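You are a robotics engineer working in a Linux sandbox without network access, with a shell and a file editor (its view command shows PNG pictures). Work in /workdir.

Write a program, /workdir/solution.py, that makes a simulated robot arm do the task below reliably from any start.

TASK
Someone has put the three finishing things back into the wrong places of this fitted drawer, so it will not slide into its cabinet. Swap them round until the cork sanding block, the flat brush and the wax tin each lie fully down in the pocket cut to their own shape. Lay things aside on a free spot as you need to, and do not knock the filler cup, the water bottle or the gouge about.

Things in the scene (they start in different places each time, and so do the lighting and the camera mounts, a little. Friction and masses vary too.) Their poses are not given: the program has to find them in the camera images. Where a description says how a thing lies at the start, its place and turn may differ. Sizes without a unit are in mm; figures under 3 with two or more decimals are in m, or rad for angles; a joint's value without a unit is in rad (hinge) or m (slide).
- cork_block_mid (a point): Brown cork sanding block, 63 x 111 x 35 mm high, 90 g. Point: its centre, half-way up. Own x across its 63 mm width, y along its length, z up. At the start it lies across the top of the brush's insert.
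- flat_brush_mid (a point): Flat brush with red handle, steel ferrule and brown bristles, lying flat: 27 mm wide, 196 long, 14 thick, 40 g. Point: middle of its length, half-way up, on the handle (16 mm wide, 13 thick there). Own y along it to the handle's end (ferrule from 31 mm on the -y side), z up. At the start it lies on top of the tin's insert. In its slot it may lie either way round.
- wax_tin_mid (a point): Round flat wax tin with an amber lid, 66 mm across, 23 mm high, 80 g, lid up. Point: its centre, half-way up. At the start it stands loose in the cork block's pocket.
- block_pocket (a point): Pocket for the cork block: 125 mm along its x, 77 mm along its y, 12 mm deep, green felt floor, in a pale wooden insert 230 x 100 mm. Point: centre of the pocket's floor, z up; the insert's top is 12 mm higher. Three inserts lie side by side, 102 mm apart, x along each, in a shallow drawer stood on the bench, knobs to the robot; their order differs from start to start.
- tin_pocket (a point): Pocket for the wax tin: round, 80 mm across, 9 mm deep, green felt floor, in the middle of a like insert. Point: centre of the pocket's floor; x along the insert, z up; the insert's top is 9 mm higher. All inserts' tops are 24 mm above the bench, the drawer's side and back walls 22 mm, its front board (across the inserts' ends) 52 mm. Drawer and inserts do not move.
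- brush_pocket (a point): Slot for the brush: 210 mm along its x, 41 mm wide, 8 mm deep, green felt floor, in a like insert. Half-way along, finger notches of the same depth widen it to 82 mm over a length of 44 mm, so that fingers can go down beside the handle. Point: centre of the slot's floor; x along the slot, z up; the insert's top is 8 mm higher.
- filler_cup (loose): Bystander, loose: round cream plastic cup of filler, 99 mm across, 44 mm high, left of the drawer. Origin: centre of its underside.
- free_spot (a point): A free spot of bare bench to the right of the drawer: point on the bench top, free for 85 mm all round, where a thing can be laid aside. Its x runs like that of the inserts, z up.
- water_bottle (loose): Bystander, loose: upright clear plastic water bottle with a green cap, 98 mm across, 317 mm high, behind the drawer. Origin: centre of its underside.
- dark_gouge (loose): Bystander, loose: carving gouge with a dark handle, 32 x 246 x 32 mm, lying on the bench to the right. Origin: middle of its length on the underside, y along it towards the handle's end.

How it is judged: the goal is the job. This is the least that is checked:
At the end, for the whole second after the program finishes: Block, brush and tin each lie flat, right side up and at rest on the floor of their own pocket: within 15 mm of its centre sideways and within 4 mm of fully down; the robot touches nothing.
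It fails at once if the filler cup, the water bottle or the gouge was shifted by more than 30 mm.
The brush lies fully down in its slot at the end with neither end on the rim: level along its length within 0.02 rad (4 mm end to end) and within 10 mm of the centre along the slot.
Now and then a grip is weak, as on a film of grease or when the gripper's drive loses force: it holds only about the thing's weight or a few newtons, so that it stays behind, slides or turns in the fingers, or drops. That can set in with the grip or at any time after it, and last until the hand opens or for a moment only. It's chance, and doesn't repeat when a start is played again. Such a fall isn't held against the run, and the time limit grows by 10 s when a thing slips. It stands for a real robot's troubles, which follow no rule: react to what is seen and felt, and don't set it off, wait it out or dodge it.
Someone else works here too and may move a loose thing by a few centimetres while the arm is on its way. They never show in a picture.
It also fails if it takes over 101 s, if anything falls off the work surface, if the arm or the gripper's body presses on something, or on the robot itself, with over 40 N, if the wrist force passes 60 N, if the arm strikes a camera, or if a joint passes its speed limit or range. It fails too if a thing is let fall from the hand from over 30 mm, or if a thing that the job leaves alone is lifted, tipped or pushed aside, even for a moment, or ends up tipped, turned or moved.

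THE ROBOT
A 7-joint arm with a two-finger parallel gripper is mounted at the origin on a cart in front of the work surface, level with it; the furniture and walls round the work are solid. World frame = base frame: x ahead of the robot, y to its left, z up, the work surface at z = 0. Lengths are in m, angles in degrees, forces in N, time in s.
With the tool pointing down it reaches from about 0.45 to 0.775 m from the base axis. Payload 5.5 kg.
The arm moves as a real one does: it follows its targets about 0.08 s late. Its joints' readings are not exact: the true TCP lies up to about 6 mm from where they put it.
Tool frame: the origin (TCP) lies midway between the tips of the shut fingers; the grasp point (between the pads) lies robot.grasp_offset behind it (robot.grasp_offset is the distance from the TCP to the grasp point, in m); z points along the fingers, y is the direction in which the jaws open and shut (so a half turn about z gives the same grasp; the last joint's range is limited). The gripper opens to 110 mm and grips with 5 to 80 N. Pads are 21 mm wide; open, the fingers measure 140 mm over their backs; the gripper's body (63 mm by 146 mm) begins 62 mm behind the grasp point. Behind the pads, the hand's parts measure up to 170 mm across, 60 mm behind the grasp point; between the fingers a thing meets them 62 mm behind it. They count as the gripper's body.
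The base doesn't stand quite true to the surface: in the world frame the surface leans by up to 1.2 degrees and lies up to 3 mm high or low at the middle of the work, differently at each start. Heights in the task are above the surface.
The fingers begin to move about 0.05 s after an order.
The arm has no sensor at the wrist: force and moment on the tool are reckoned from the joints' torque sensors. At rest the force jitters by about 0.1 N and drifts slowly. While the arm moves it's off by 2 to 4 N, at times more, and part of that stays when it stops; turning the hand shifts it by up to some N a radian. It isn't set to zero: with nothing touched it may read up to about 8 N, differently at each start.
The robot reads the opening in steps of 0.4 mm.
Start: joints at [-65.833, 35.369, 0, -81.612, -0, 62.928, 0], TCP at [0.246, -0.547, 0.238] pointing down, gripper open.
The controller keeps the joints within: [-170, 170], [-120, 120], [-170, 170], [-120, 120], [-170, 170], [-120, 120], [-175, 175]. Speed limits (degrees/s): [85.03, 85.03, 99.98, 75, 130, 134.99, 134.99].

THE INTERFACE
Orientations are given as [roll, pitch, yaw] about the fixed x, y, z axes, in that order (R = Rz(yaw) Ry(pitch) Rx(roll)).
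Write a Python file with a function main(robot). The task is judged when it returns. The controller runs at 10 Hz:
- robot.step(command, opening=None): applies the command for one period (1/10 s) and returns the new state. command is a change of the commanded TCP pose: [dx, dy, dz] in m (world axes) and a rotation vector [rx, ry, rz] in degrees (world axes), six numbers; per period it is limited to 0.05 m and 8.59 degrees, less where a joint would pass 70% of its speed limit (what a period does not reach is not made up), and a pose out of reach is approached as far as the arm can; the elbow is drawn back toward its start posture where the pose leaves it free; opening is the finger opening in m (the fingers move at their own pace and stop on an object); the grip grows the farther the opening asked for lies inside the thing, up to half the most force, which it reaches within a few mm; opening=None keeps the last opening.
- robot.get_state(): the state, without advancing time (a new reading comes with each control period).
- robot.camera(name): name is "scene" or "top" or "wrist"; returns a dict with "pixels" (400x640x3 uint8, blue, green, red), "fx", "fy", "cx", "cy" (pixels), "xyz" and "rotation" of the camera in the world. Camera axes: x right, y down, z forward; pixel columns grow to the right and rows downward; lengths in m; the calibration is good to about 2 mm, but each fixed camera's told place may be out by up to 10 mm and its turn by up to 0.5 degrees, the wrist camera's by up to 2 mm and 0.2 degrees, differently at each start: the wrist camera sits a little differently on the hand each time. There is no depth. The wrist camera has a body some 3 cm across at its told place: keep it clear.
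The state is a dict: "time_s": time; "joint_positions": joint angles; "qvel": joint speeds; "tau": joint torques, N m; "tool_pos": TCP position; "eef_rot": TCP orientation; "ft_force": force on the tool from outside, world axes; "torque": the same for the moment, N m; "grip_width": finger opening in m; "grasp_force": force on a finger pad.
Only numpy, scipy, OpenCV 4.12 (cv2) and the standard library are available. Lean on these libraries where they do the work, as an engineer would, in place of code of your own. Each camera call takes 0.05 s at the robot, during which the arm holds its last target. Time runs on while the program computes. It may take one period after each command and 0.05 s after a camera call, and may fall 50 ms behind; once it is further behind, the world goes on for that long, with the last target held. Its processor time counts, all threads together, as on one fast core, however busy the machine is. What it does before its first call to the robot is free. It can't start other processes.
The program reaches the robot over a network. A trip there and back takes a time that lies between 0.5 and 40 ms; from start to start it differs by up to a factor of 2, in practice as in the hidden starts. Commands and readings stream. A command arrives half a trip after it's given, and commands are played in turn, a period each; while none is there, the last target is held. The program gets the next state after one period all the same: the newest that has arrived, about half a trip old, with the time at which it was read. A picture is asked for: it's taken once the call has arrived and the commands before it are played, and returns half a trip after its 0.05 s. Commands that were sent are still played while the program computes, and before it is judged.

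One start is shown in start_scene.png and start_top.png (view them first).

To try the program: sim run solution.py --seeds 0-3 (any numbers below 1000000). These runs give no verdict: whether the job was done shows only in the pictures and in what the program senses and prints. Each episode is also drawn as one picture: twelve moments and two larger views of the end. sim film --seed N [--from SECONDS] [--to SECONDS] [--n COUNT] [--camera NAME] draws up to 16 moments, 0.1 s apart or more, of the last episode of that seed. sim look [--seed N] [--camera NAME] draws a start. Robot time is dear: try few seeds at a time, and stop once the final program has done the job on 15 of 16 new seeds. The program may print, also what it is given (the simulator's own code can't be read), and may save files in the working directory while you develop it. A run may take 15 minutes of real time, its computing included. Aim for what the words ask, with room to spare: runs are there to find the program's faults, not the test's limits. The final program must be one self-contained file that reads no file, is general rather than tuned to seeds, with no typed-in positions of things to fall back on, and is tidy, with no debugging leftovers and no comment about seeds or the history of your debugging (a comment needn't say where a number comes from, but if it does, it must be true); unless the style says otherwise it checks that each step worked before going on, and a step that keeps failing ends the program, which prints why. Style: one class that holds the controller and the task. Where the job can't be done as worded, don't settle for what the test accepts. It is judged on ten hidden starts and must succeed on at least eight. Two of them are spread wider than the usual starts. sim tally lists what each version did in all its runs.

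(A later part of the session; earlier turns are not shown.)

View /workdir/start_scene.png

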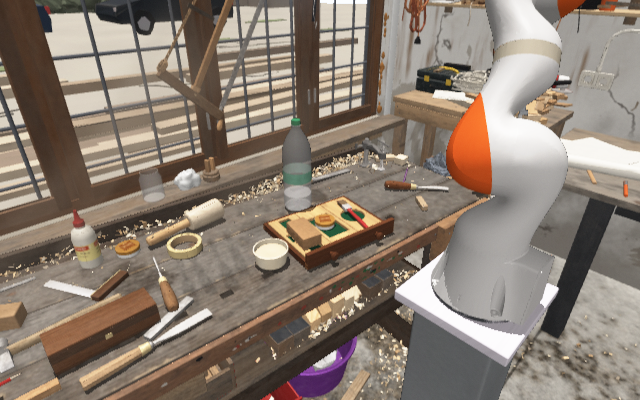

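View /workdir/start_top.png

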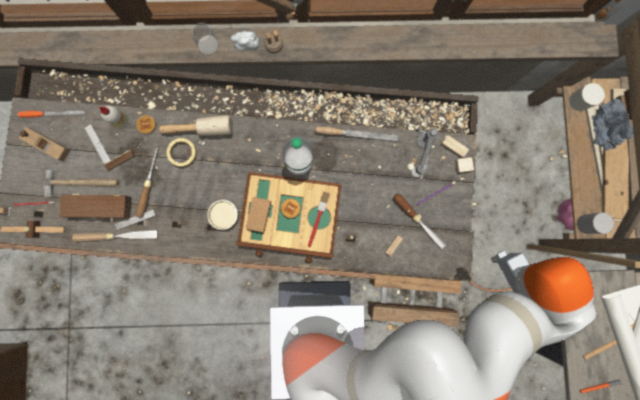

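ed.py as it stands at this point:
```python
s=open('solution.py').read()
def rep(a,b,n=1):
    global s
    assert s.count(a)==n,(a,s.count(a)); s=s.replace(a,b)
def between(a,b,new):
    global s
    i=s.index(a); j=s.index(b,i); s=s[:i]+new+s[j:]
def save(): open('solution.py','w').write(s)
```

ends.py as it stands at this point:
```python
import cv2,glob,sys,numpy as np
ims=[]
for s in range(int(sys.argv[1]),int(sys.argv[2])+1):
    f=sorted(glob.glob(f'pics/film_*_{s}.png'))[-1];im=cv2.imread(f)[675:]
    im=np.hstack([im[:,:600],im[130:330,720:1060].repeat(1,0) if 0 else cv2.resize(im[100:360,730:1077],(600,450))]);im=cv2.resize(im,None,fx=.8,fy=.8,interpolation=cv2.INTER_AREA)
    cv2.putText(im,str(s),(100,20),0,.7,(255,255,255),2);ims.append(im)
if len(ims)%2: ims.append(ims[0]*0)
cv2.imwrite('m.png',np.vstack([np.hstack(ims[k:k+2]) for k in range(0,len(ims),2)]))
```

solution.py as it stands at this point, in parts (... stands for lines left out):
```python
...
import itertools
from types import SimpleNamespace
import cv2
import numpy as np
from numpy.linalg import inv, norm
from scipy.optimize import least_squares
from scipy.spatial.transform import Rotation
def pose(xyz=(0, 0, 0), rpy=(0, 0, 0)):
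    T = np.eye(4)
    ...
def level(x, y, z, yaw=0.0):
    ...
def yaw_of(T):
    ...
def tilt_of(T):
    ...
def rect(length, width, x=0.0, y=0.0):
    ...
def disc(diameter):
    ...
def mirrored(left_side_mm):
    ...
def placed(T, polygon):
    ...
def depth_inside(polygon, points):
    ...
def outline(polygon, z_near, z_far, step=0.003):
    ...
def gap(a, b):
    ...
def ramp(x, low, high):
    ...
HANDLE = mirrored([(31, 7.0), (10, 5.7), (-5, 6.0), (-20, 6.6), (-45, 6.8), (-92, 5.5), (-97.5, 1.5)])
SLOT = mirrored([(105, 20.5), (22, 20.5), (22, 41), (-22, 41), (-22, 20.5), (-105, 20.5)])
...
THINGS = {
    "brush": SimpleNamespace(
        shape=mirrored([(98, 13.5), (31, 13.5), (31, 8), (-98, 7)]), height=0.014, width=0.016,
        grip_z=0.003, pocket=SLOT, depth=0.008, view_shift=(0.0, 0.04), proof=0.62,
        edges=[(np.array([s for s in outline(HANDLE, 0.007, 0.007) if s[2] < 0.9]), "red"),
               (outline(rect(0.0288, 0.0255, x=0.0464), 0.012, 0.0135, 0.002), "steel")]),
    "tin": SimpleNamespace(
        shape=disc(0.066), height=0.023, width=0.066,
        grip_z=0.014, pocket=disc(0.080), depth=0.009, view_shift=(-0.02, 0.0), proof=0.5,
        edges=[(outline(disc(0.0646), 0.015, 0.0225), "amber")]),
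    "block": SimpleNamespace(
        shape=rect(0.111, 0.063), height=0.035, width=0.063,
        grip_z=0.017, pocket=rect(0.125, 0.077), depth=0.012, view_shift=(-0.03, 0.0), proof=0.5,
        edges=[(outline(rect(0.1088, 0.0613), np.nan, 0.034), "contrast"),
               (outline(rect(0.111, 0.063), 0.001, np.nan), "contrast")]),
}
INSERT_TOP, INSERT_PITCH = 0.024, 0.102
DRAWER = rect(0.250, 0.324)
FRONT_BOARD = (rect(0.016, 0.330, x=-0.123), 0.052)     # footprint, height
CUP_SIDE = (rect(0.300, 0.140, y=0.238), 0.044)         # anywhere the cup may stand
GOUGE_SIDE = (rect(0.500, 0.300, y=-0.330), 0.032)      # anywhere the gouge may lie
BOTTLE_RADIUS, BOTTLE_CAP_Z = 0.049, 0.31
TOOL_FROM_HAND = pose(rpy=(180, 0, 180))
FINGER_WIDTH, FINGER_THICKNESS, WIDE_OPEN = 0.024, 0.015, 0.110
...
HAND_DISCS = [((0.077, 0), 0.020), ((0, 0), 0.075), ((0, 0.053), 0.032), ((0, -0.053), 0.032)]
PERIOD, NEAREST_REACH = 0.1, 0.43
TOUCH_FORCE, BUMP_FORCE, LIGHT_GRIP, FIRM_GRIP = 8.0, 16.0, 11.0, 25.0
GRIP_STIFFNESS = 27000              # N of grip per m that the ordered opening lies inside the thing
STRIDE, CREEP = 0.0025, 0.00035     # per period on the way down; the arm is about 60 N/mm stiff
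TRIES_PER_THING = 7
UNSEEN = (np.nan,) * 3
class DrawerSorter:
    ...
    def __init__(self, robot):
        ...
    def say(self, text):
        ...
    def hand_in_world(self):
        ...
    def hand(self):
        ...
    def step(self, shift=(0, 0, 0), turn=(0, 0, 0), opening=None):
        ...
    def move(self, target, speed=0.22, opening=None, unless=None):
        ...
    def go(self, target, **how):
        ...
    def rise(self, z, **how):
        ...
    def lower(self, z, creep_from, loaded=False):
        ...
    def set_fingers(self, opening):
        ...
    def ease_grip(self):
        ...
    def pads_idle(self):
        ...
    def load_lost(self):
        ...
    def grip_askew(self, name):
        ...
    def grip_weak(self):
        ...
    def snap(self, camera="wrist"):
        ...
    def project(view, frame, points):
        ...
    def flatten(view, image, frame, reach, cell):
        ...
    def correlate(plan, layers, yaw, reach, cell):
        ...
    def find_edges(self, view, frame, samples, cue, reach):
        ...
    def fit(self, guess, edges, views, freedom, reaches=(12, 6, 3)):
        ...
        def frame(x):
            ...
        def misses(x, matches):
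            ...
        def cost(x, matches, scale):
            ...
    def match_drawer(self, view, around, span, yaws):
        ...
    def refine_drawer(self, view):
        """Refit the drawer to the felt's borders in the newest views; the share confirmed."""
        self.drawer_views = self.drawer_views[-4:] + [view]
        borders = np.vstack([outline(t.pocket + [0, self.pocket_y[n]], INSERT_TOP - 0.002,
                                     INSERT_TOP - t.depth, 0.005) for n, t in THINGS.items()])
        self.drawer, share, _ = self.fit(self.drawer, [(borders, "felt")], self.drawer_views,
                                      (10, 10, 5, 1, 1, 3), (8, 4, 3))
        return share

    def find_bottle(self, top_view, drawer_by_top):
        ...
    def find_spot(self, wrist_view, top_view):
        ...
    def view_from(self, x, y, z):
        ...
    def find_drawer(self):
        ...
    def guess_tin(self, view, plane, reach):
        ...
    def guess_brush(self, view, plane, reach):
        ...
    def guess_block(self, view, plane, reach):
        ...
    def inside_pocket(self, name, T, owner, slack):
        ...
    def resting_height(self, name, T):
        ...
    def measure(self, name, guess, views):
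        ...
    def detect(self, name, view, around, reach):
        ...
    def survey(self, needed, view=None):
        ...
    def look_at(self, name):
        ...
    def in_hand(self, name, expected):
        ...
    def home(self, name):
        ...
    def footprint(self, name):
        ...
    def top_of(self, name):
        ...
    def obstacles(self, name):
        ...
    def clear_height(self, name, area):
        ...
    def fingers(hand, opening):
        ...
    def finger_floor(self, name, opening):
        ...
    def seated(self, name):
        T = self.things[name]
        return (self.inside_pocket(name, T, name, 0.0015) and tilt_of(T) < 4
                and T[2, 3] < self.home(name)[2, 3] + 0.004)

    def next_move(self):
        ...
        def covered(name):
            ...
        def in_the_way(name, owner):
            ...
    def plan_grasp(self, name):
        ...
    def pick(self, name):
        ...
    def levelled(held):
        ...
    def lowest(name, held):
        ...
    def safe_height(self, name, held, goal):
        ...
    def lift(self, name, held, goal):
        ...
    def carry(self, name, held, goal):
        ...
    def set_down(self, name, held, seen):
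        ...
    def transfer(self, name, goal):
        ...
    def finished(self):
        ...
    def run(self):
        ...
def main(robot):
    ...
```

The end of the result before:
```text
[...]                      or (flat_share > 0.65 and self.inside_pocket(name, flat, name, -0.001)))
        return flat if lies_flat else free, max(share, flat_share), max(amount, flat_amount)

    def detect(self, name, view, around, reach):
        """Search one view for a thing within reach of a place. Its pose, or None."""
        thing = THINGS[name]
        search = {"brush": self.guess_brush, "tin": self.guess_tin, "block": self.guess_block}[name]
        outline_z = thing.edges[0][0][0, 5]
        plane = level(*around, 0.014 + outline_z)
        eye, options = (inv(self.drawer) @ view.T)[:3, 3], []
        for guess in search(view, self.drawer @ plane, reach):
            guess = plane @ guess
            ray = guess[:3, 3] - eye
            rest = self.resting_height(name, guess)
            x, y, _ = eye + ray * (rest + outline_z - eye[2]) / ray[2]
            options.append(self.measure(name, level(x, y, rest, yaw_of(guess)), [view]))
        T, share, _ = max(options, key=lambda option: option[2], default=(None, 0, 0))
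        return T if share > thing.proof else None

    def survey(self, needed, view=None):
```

```bash
cd /workdir; python3 - <<'E'
from ed import *
rep("self.inside_pocket(name, T, name, 0.0015)","self.inside_pocket(name, T, name, 0.0)")
rep("\n                                      (10, 10, 5, 1, 1, 3)","\n                                         (10, 10, 5, 1, 1, 3)")
save()
E
grep -n -i -E "dbg|seed" solution.py; md5sum solution.py; sim run solution.py --seeds 200-203 | grep -v -E "moving|printed|drawn"
```

```text
2196ef13823129a6270a0908cc33cf87  solution.py
seed 200: ran (67.23 s, 1.02 s of it while the program computed)
  peaks (forces smoothed over 0.04 s; joint_speed as a share of its limit): {'wrist_N': 18.61, 'joint_speed': 0.5}
     22.7 s  the brush is slipping; putting it back to grip it anew
     65.8 s  all three lie in their pockets, off centre by 0.6 mm (brush), 0.5 mm (tin), 0.4 mm (block)
seed 201: ran (68.51 s, 1.21 s of it while the program computed)
  peaks (forces smoothed over 0.04 s; joint_speed as a share of its limit): {'wrist_N': 15.47, 'joint_speed': 0.43}
      9.0 s  the block is slipping; putting it back to grip it anew
     67.0 s  all three lie in their pockets, off centre by 1.5 mm (brush), 1.7 mm (tin), 1.1 mm (block)
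seed 202: ran (67.67 s, 1.02 s of it while the program computed)
  peaks (forces smoothed over 0.04 s; joint_speed as a share of its limit): {'wrist_N': 21.23, 'joint_speed': 0.5}
     22.3 s  the brush is slipping; putting it back to grip it anew
     59.8 s  the block has shifted in the fingers; allowing for that
     66.2 s  all three lie in their pockets, off centre by 0.6 mm (brush), 1.1 mm (tin), 1.0 mm (block)
seed 203: ran (58.88 s, 0.92 s of it while the program computed)
  peaks (forces smoothed over 0.04 s; joint_speed as a share of its limit): {'wrist_N': 14.55, 'joint_speed': 0.52}
     57.4 s  all three lie in their pockets, off centre by 2.0 mm (brush), 1.6 mm (tin), 1.0 mm (block)
4 run
```

```bash
cd /workdir; sim run solution.py --seeds 204-209 | grep -v -E "moving|printed|drawn"
```

```text
seed 204: ran (59.1 s, 0.87 s of it while the program computed)
  peaks (forces smoothed over 0.04 s; joint_speed as a share of its limit): {'wrist_N': 17.89, 'joint_speed': 0.43}
     57.6 s  all three lie in their pockets, off centre by 0.8 mm (brush), 1.7 mm (tin), 1.4 mm (block)
seed 205: ran (66.87 s, 1.07 s of it while the program computed)
  peaks (forces smoothed over 0.04 s; joint_speed as a share of its limit): {'wrist_N': 10.67, 'joint_speed': 0.45}
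      8.5 s  the block is slipping; putting it back to grip it anew
     65.4 s  all three lie in their pockets, off centre by 0.8 mm (brush), 1.5 mm (tin), 1.3 mm (block)
seed 206: ran (57.25 s, 0.9 s of it while the program computed)
  peaks (forces smoothed over 0.04 s; joint_speed as a share of its limit): {'wrist_N': 19.05, 'joint_speed': 0.44}
     55.8 s  all three lie in their pockets, off centre by 2.0 mm (brush), 1.2 mm (tin), 1.4 mm (block)
seed 207: ran (57.68 s, 0.82 s of it while the program computed)
  peaks (forces smoothed over 0.04 s; joint_speed as a share of its limit): {'wrist_N': 15.37, 'joint_speed': 0.44}
     56.2 s  all three lie in their pockets, off centre by 2.2 mm (brush), 2.3 mm (tin), 2.1 mm (block)
seed 208: ran (56.86 s, 0.82 s of it while the program computed)
  peaks (forces smoothed over 0.04 s; joint_speed as a share of its limit): {'wrist_N': 12.07, 'joint_speed': 0.48}
     55.4 s  all three lie in their pockets, off centre by 3.8 mm (brush), 2.4 mm (tin), 1.8 mm (block)
seed 209: ran (56.8 s, 0.77 s of it while the program computed)
  peaks (forces smoothed over 0.04 s; joint_speed as a share of its limit): {'wrist_N': 13.74, 'joint_speed': 0.46}
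     55.3 s  all three lie in their pockets, off centre by 0.8 mm (brush), 0.7 mm (tin), 0.6 mm (block)
6 run
```

```bash
cd /workdir; sim run solution.py --seeds 210-215 | grep -v -E "moving|printed|drawn"; python3 ends.py 200 207; cp m.png m0.png; python3 ends.py 208 215; sim tally; md5sum solution.py
```

View /workdir/m0.png

View /workdir/m.png

```text
seed 210: ran (65.38 s, 1.18 s of it while the program computed)
  peaks (forces smoothed over 0.04 s; joint_speed as a share of its limit): {'wrist_N': 17.22, 'joint_speed': 0.49}
      8.6 s  the block is slipping; putting it back to grip it anew
     63.9 s  all three lie in their pockets, off centre by 3.0 mm (brush), 1.8 mm (tin), 1.6 mm (block)
seed 211: ran (74.49 s, 1.35 s of it while the program computed)
  peaks (forces smoothed over 0.04 s; joint_speed as a share of its limit): {'wrist_N': 21.72, 'joint_speed': 0.5}
     33.4 s  the tin is slipping; putting it back to grip it anew
     73.0 s  all three lie in their pockets, off centre by 1.1 mm (brush), 1.0 mm (tin), 1.7 mm (block)
seed 212: ran (79.54 s, 1.6 s of it while the program computed)
  peaks (forces smoothed over 0.04 s; joint_speed as a share of its limit): {'wrist_N': 13.84, 'joint_speed': 0.43}
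      9.5 s  the block is slipping; putting it back to grip it anew
     58.9 s  the block is slipping; putting it back to grip it anew
     78.1 s  all three lie in their pockets, off centre by 0.7 mm (brush), 2.3 mm (tin), 0.7 mm (block)
seed 213: ran (57.05 s, 0.8 s of it while the program computed)
  peaks (forces smoothed over 0.04 s; joint_speed as a share of its limit): {'wrist_N': 20.39, 'joint_speed': 0.48}
     55.6 s  all three lie in their pockets, off centre by 1.2 mm (brush), 1.2 mm (tin), 0.1 mm (block)
seed 214: ran (58.51 s, 0.76 s of it while the program computed)
  peaks (forces smoothed over 0.04 s; joint_speed as a share of its limit): {'wrist_N': 14.83, 'joint_speed': 0.41}
     57.1 s  all three lie in their pockets, off centre by 2.6 mm (brush), 2.6 mm (tin), 1.2 mm (block)
seed 215: ran (68.49 s, 1.1 s of it while the program computed)
  peaks (forces smoothed over 0.04 s; joint_speed as a share of its limit): {'wrist_N': 20.14, 'joint_speed': 0.43}
     37.4 s  the tin is slipping; putting it back to grip it anew
     67.0 s  all three lie in their pockets, off centre by 1.6 mm (brush), 1.6 mm (tin), 1.0 mm (block)
6 run
version 1, p0.py: 1 runs, on seeds 0; peak wrist force 0 N, highest fall 0 mm, largest shift of a thing to be left alone 0 mm
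version 2, p1.py: 3 runs, on seeds 0-2; peak wrist force 2 N, highest fall 0 mm, largest shift of a thing to be left alone 0 mm
version 3, dev.py: 1 runs, on seeds 0; peak wrist force 52 N, highest fall 0 mm, largest shift of a thing to be left alone 0 mm
version 4, dev.py: 3 runs, on seeds 20,23-24; peak wrist force 31 N, highest fall 0 mm, largest shift of a thing to be left alone 0 mm
version 5, dev.py: 4 runs, on seeds 1-4; peak wrist force 14 N, highest fall 0 mm, largest shift of a thing to be left alone 0 mm
version 6, devA.py: 1 runs, on seeds 2; peak wrist force 16 N, highest fall 17 mm, largest shift of a thing to be left alone 0 mm
version 7, devB.py: 1 runs, on seeds 23; peak wrist force 66 N, highest fall 12 mm, largest shift of a thing to be left alone 0 mm
version 8, devB.py: 1 runs, on seeds 23; peak wrist force 19 N, highest fall 13 mm, largest shift of a thing to be left alone 0 mm
version 9, devA.py: 1 runs, on seeds 2; peak wrist force 17 N, highest fall 13 mm, largest shift of a thing to be left alone 0 mm
version 10, solution.py: 10 runs, on seeds 100-109; peak wrist force 20 N, highest fall 0 mm, largest shift of a thing to be left alone 0 mm
version 11, dev.py: 2 runs, on seeds 108-109; peak wrist force 18 N, highest fall 0 mm, largest shift of a thing to be left alone 0 mm
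version 12, solution.py as it stands: 16 runs, on seeds 200-215; peak wrist force 22 N, highest fall 0 mm, largest shift of a thing to be left alone 0 mm
2196ef13823129a6270a0908cc33cf87  solution.py
```

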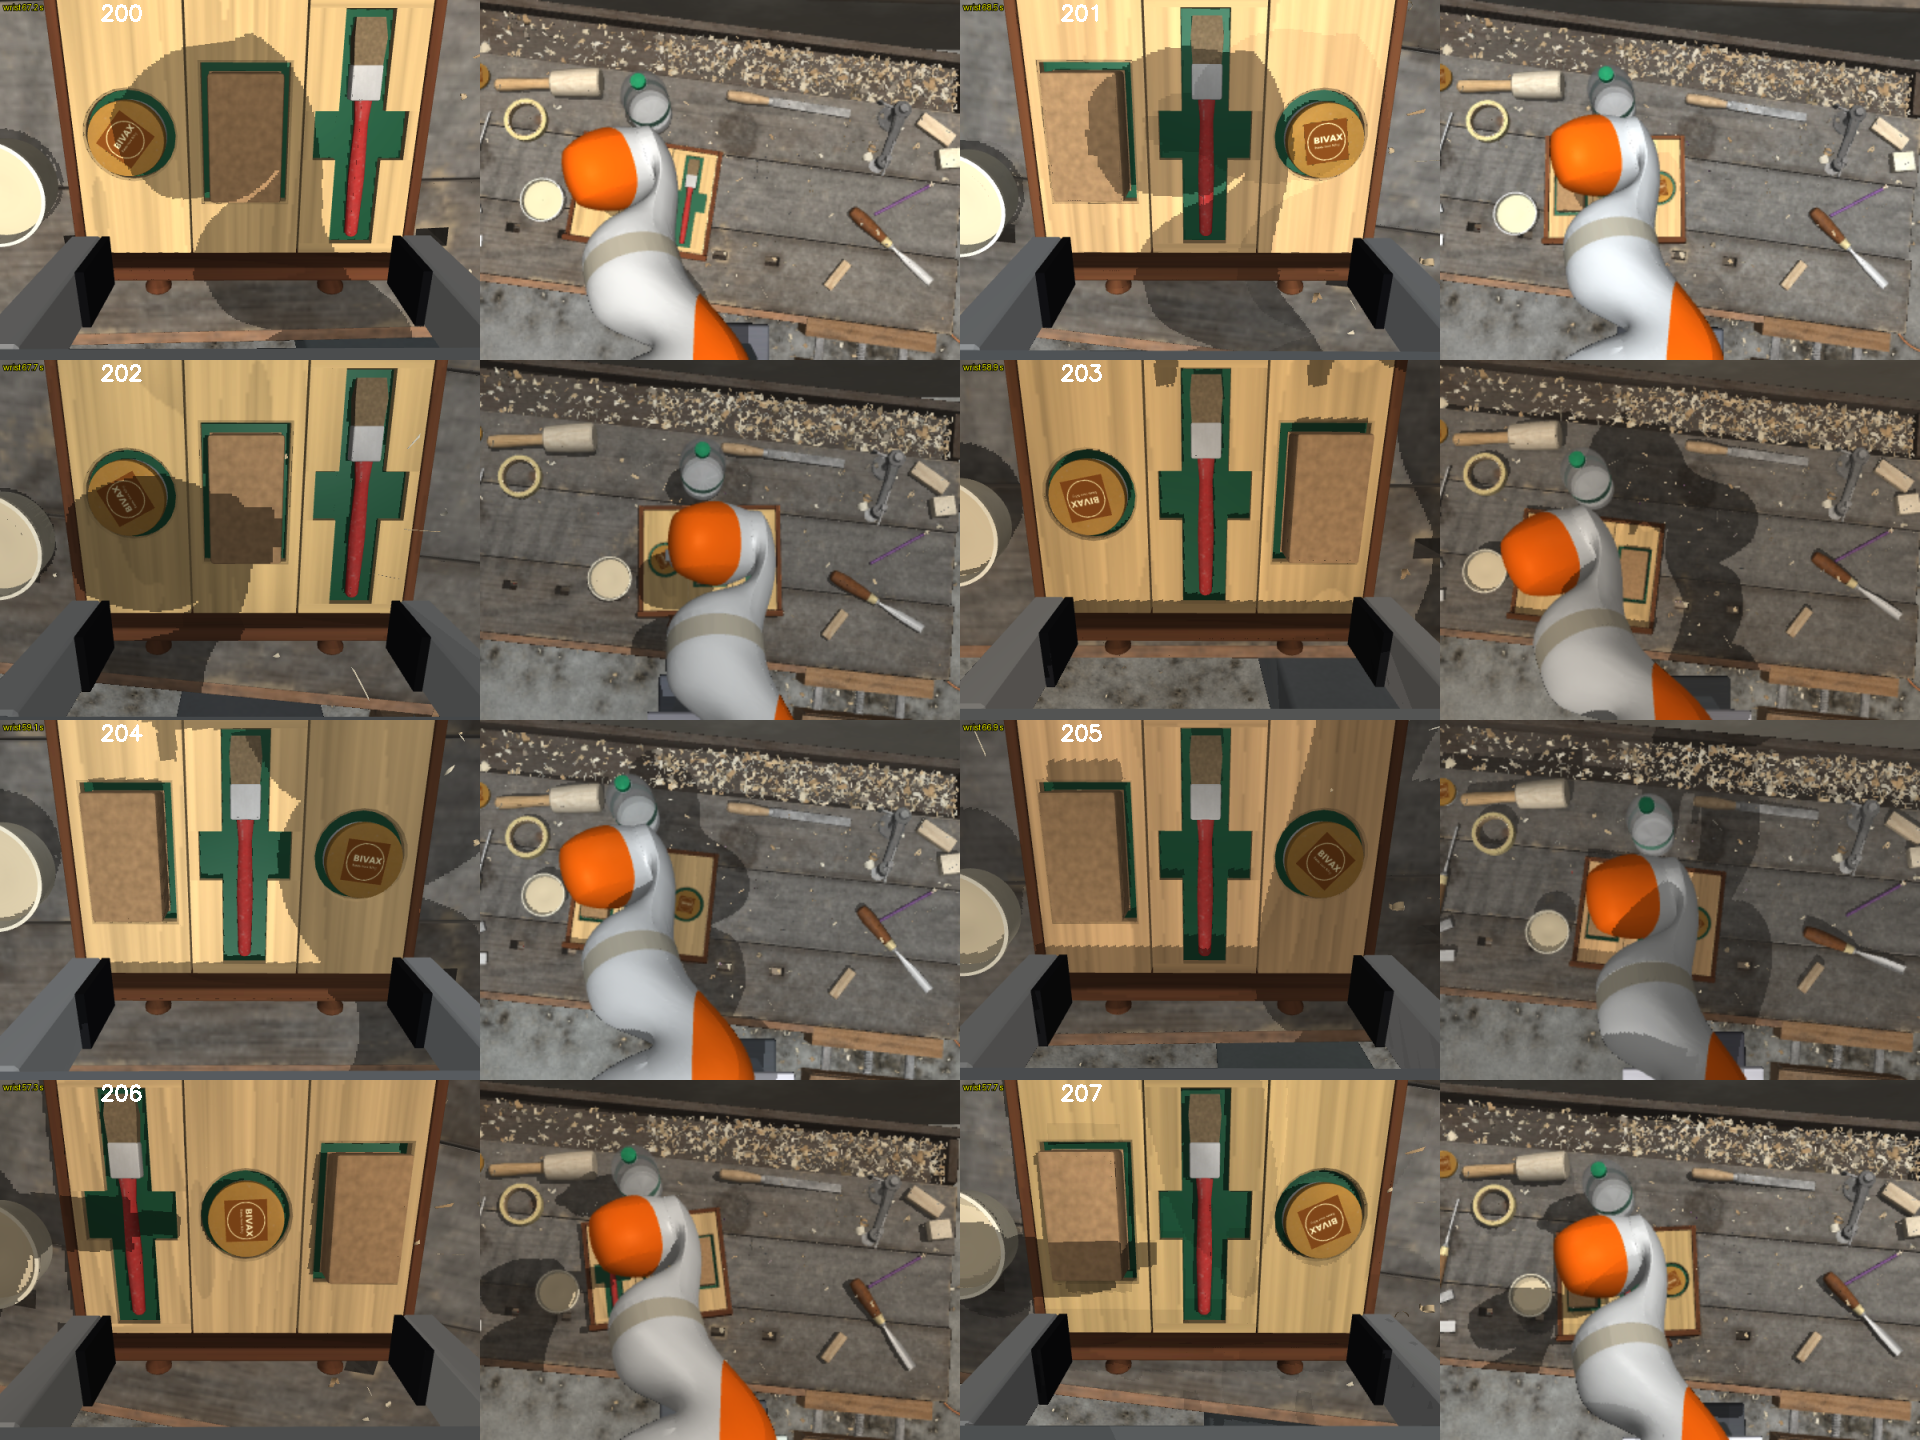

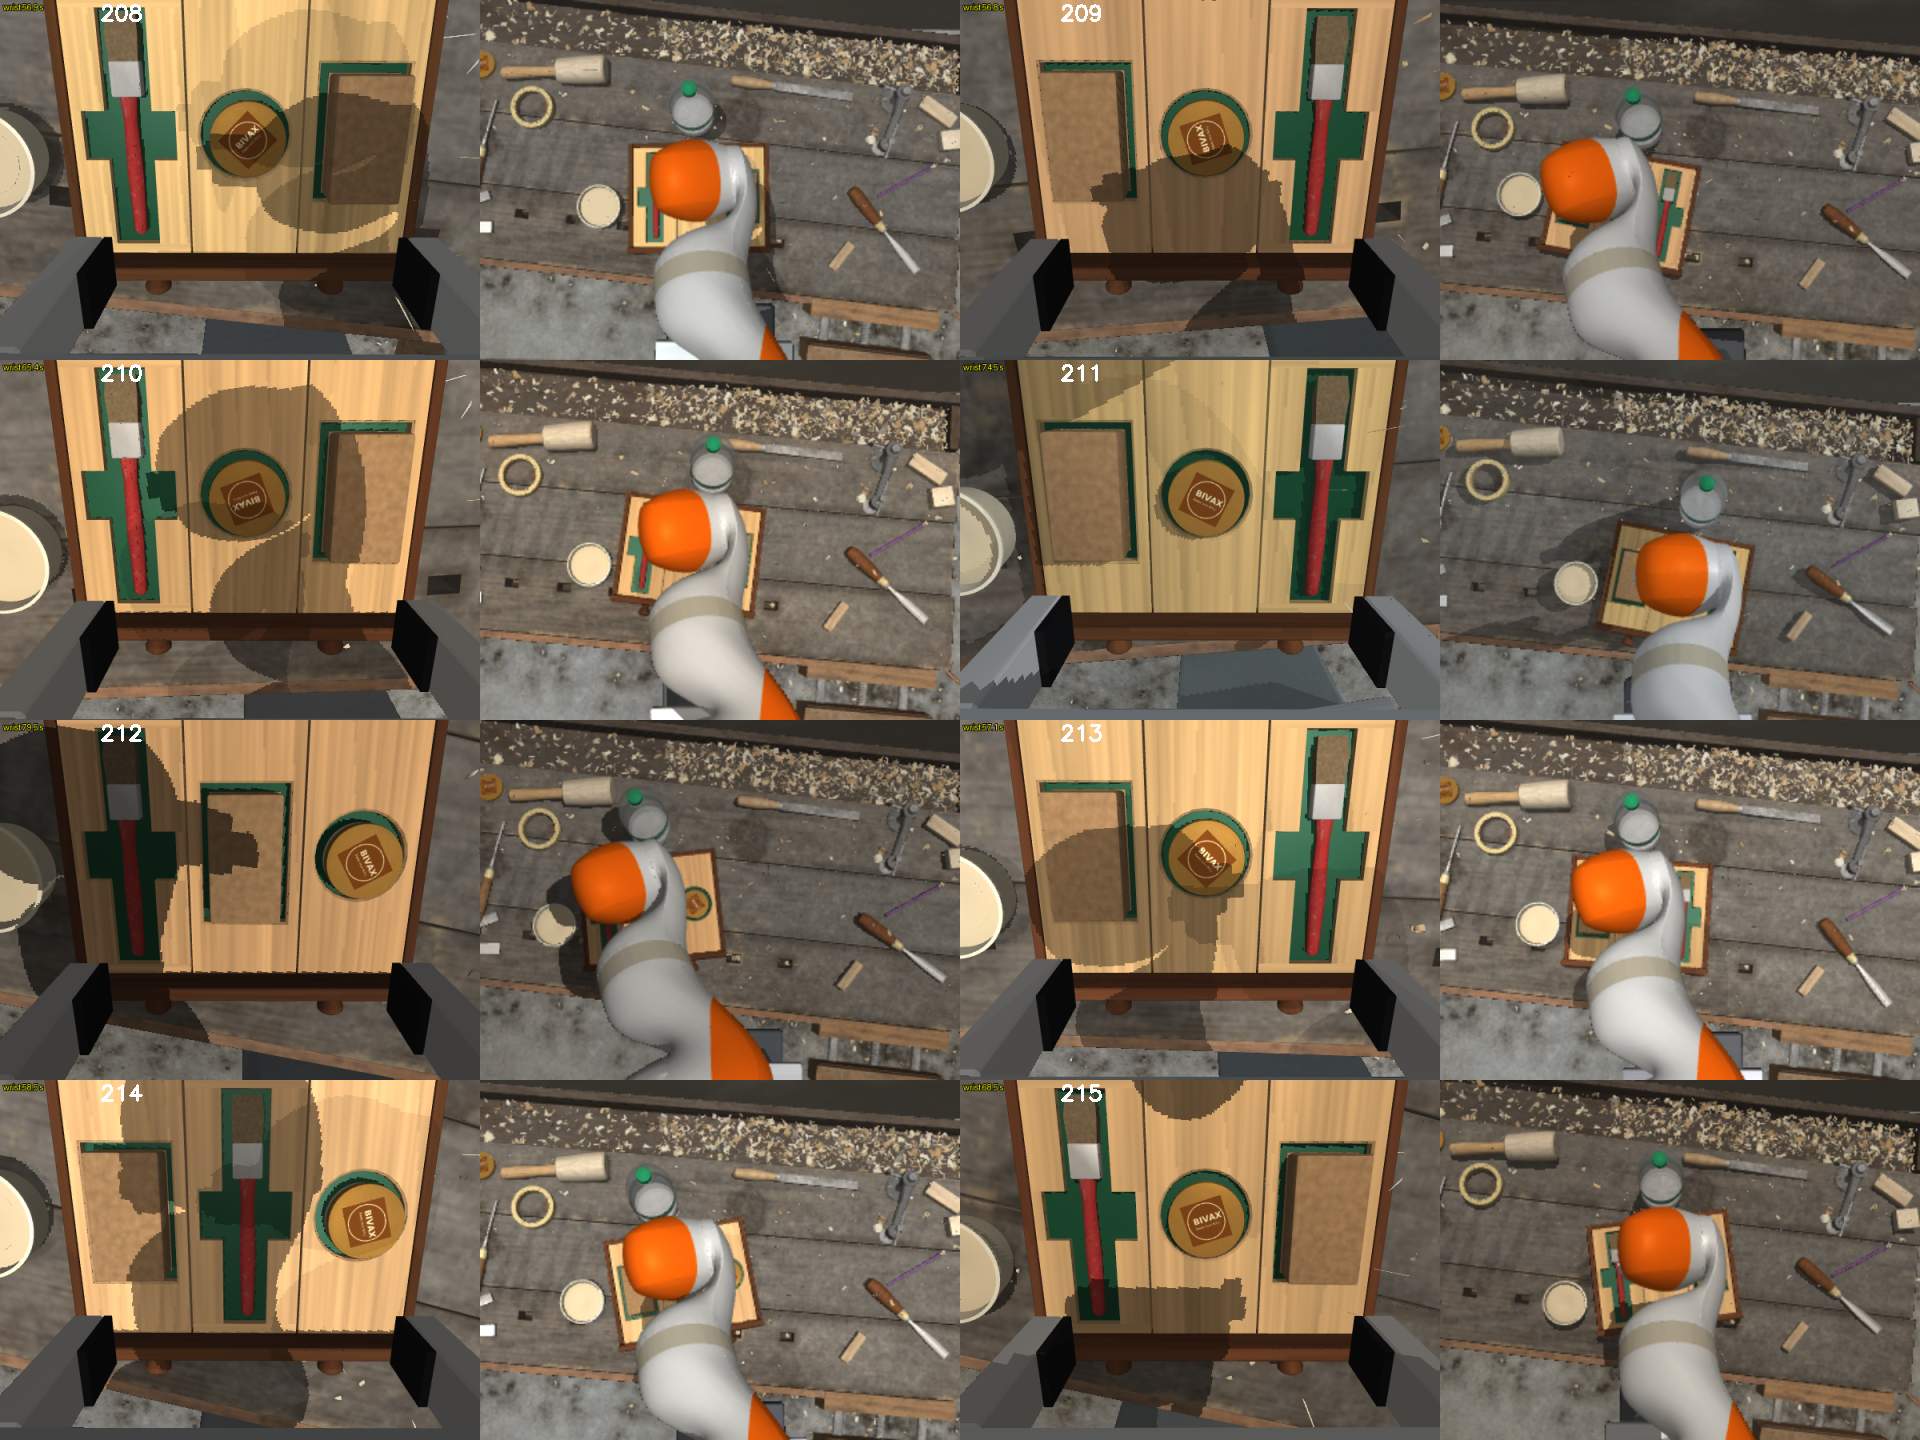

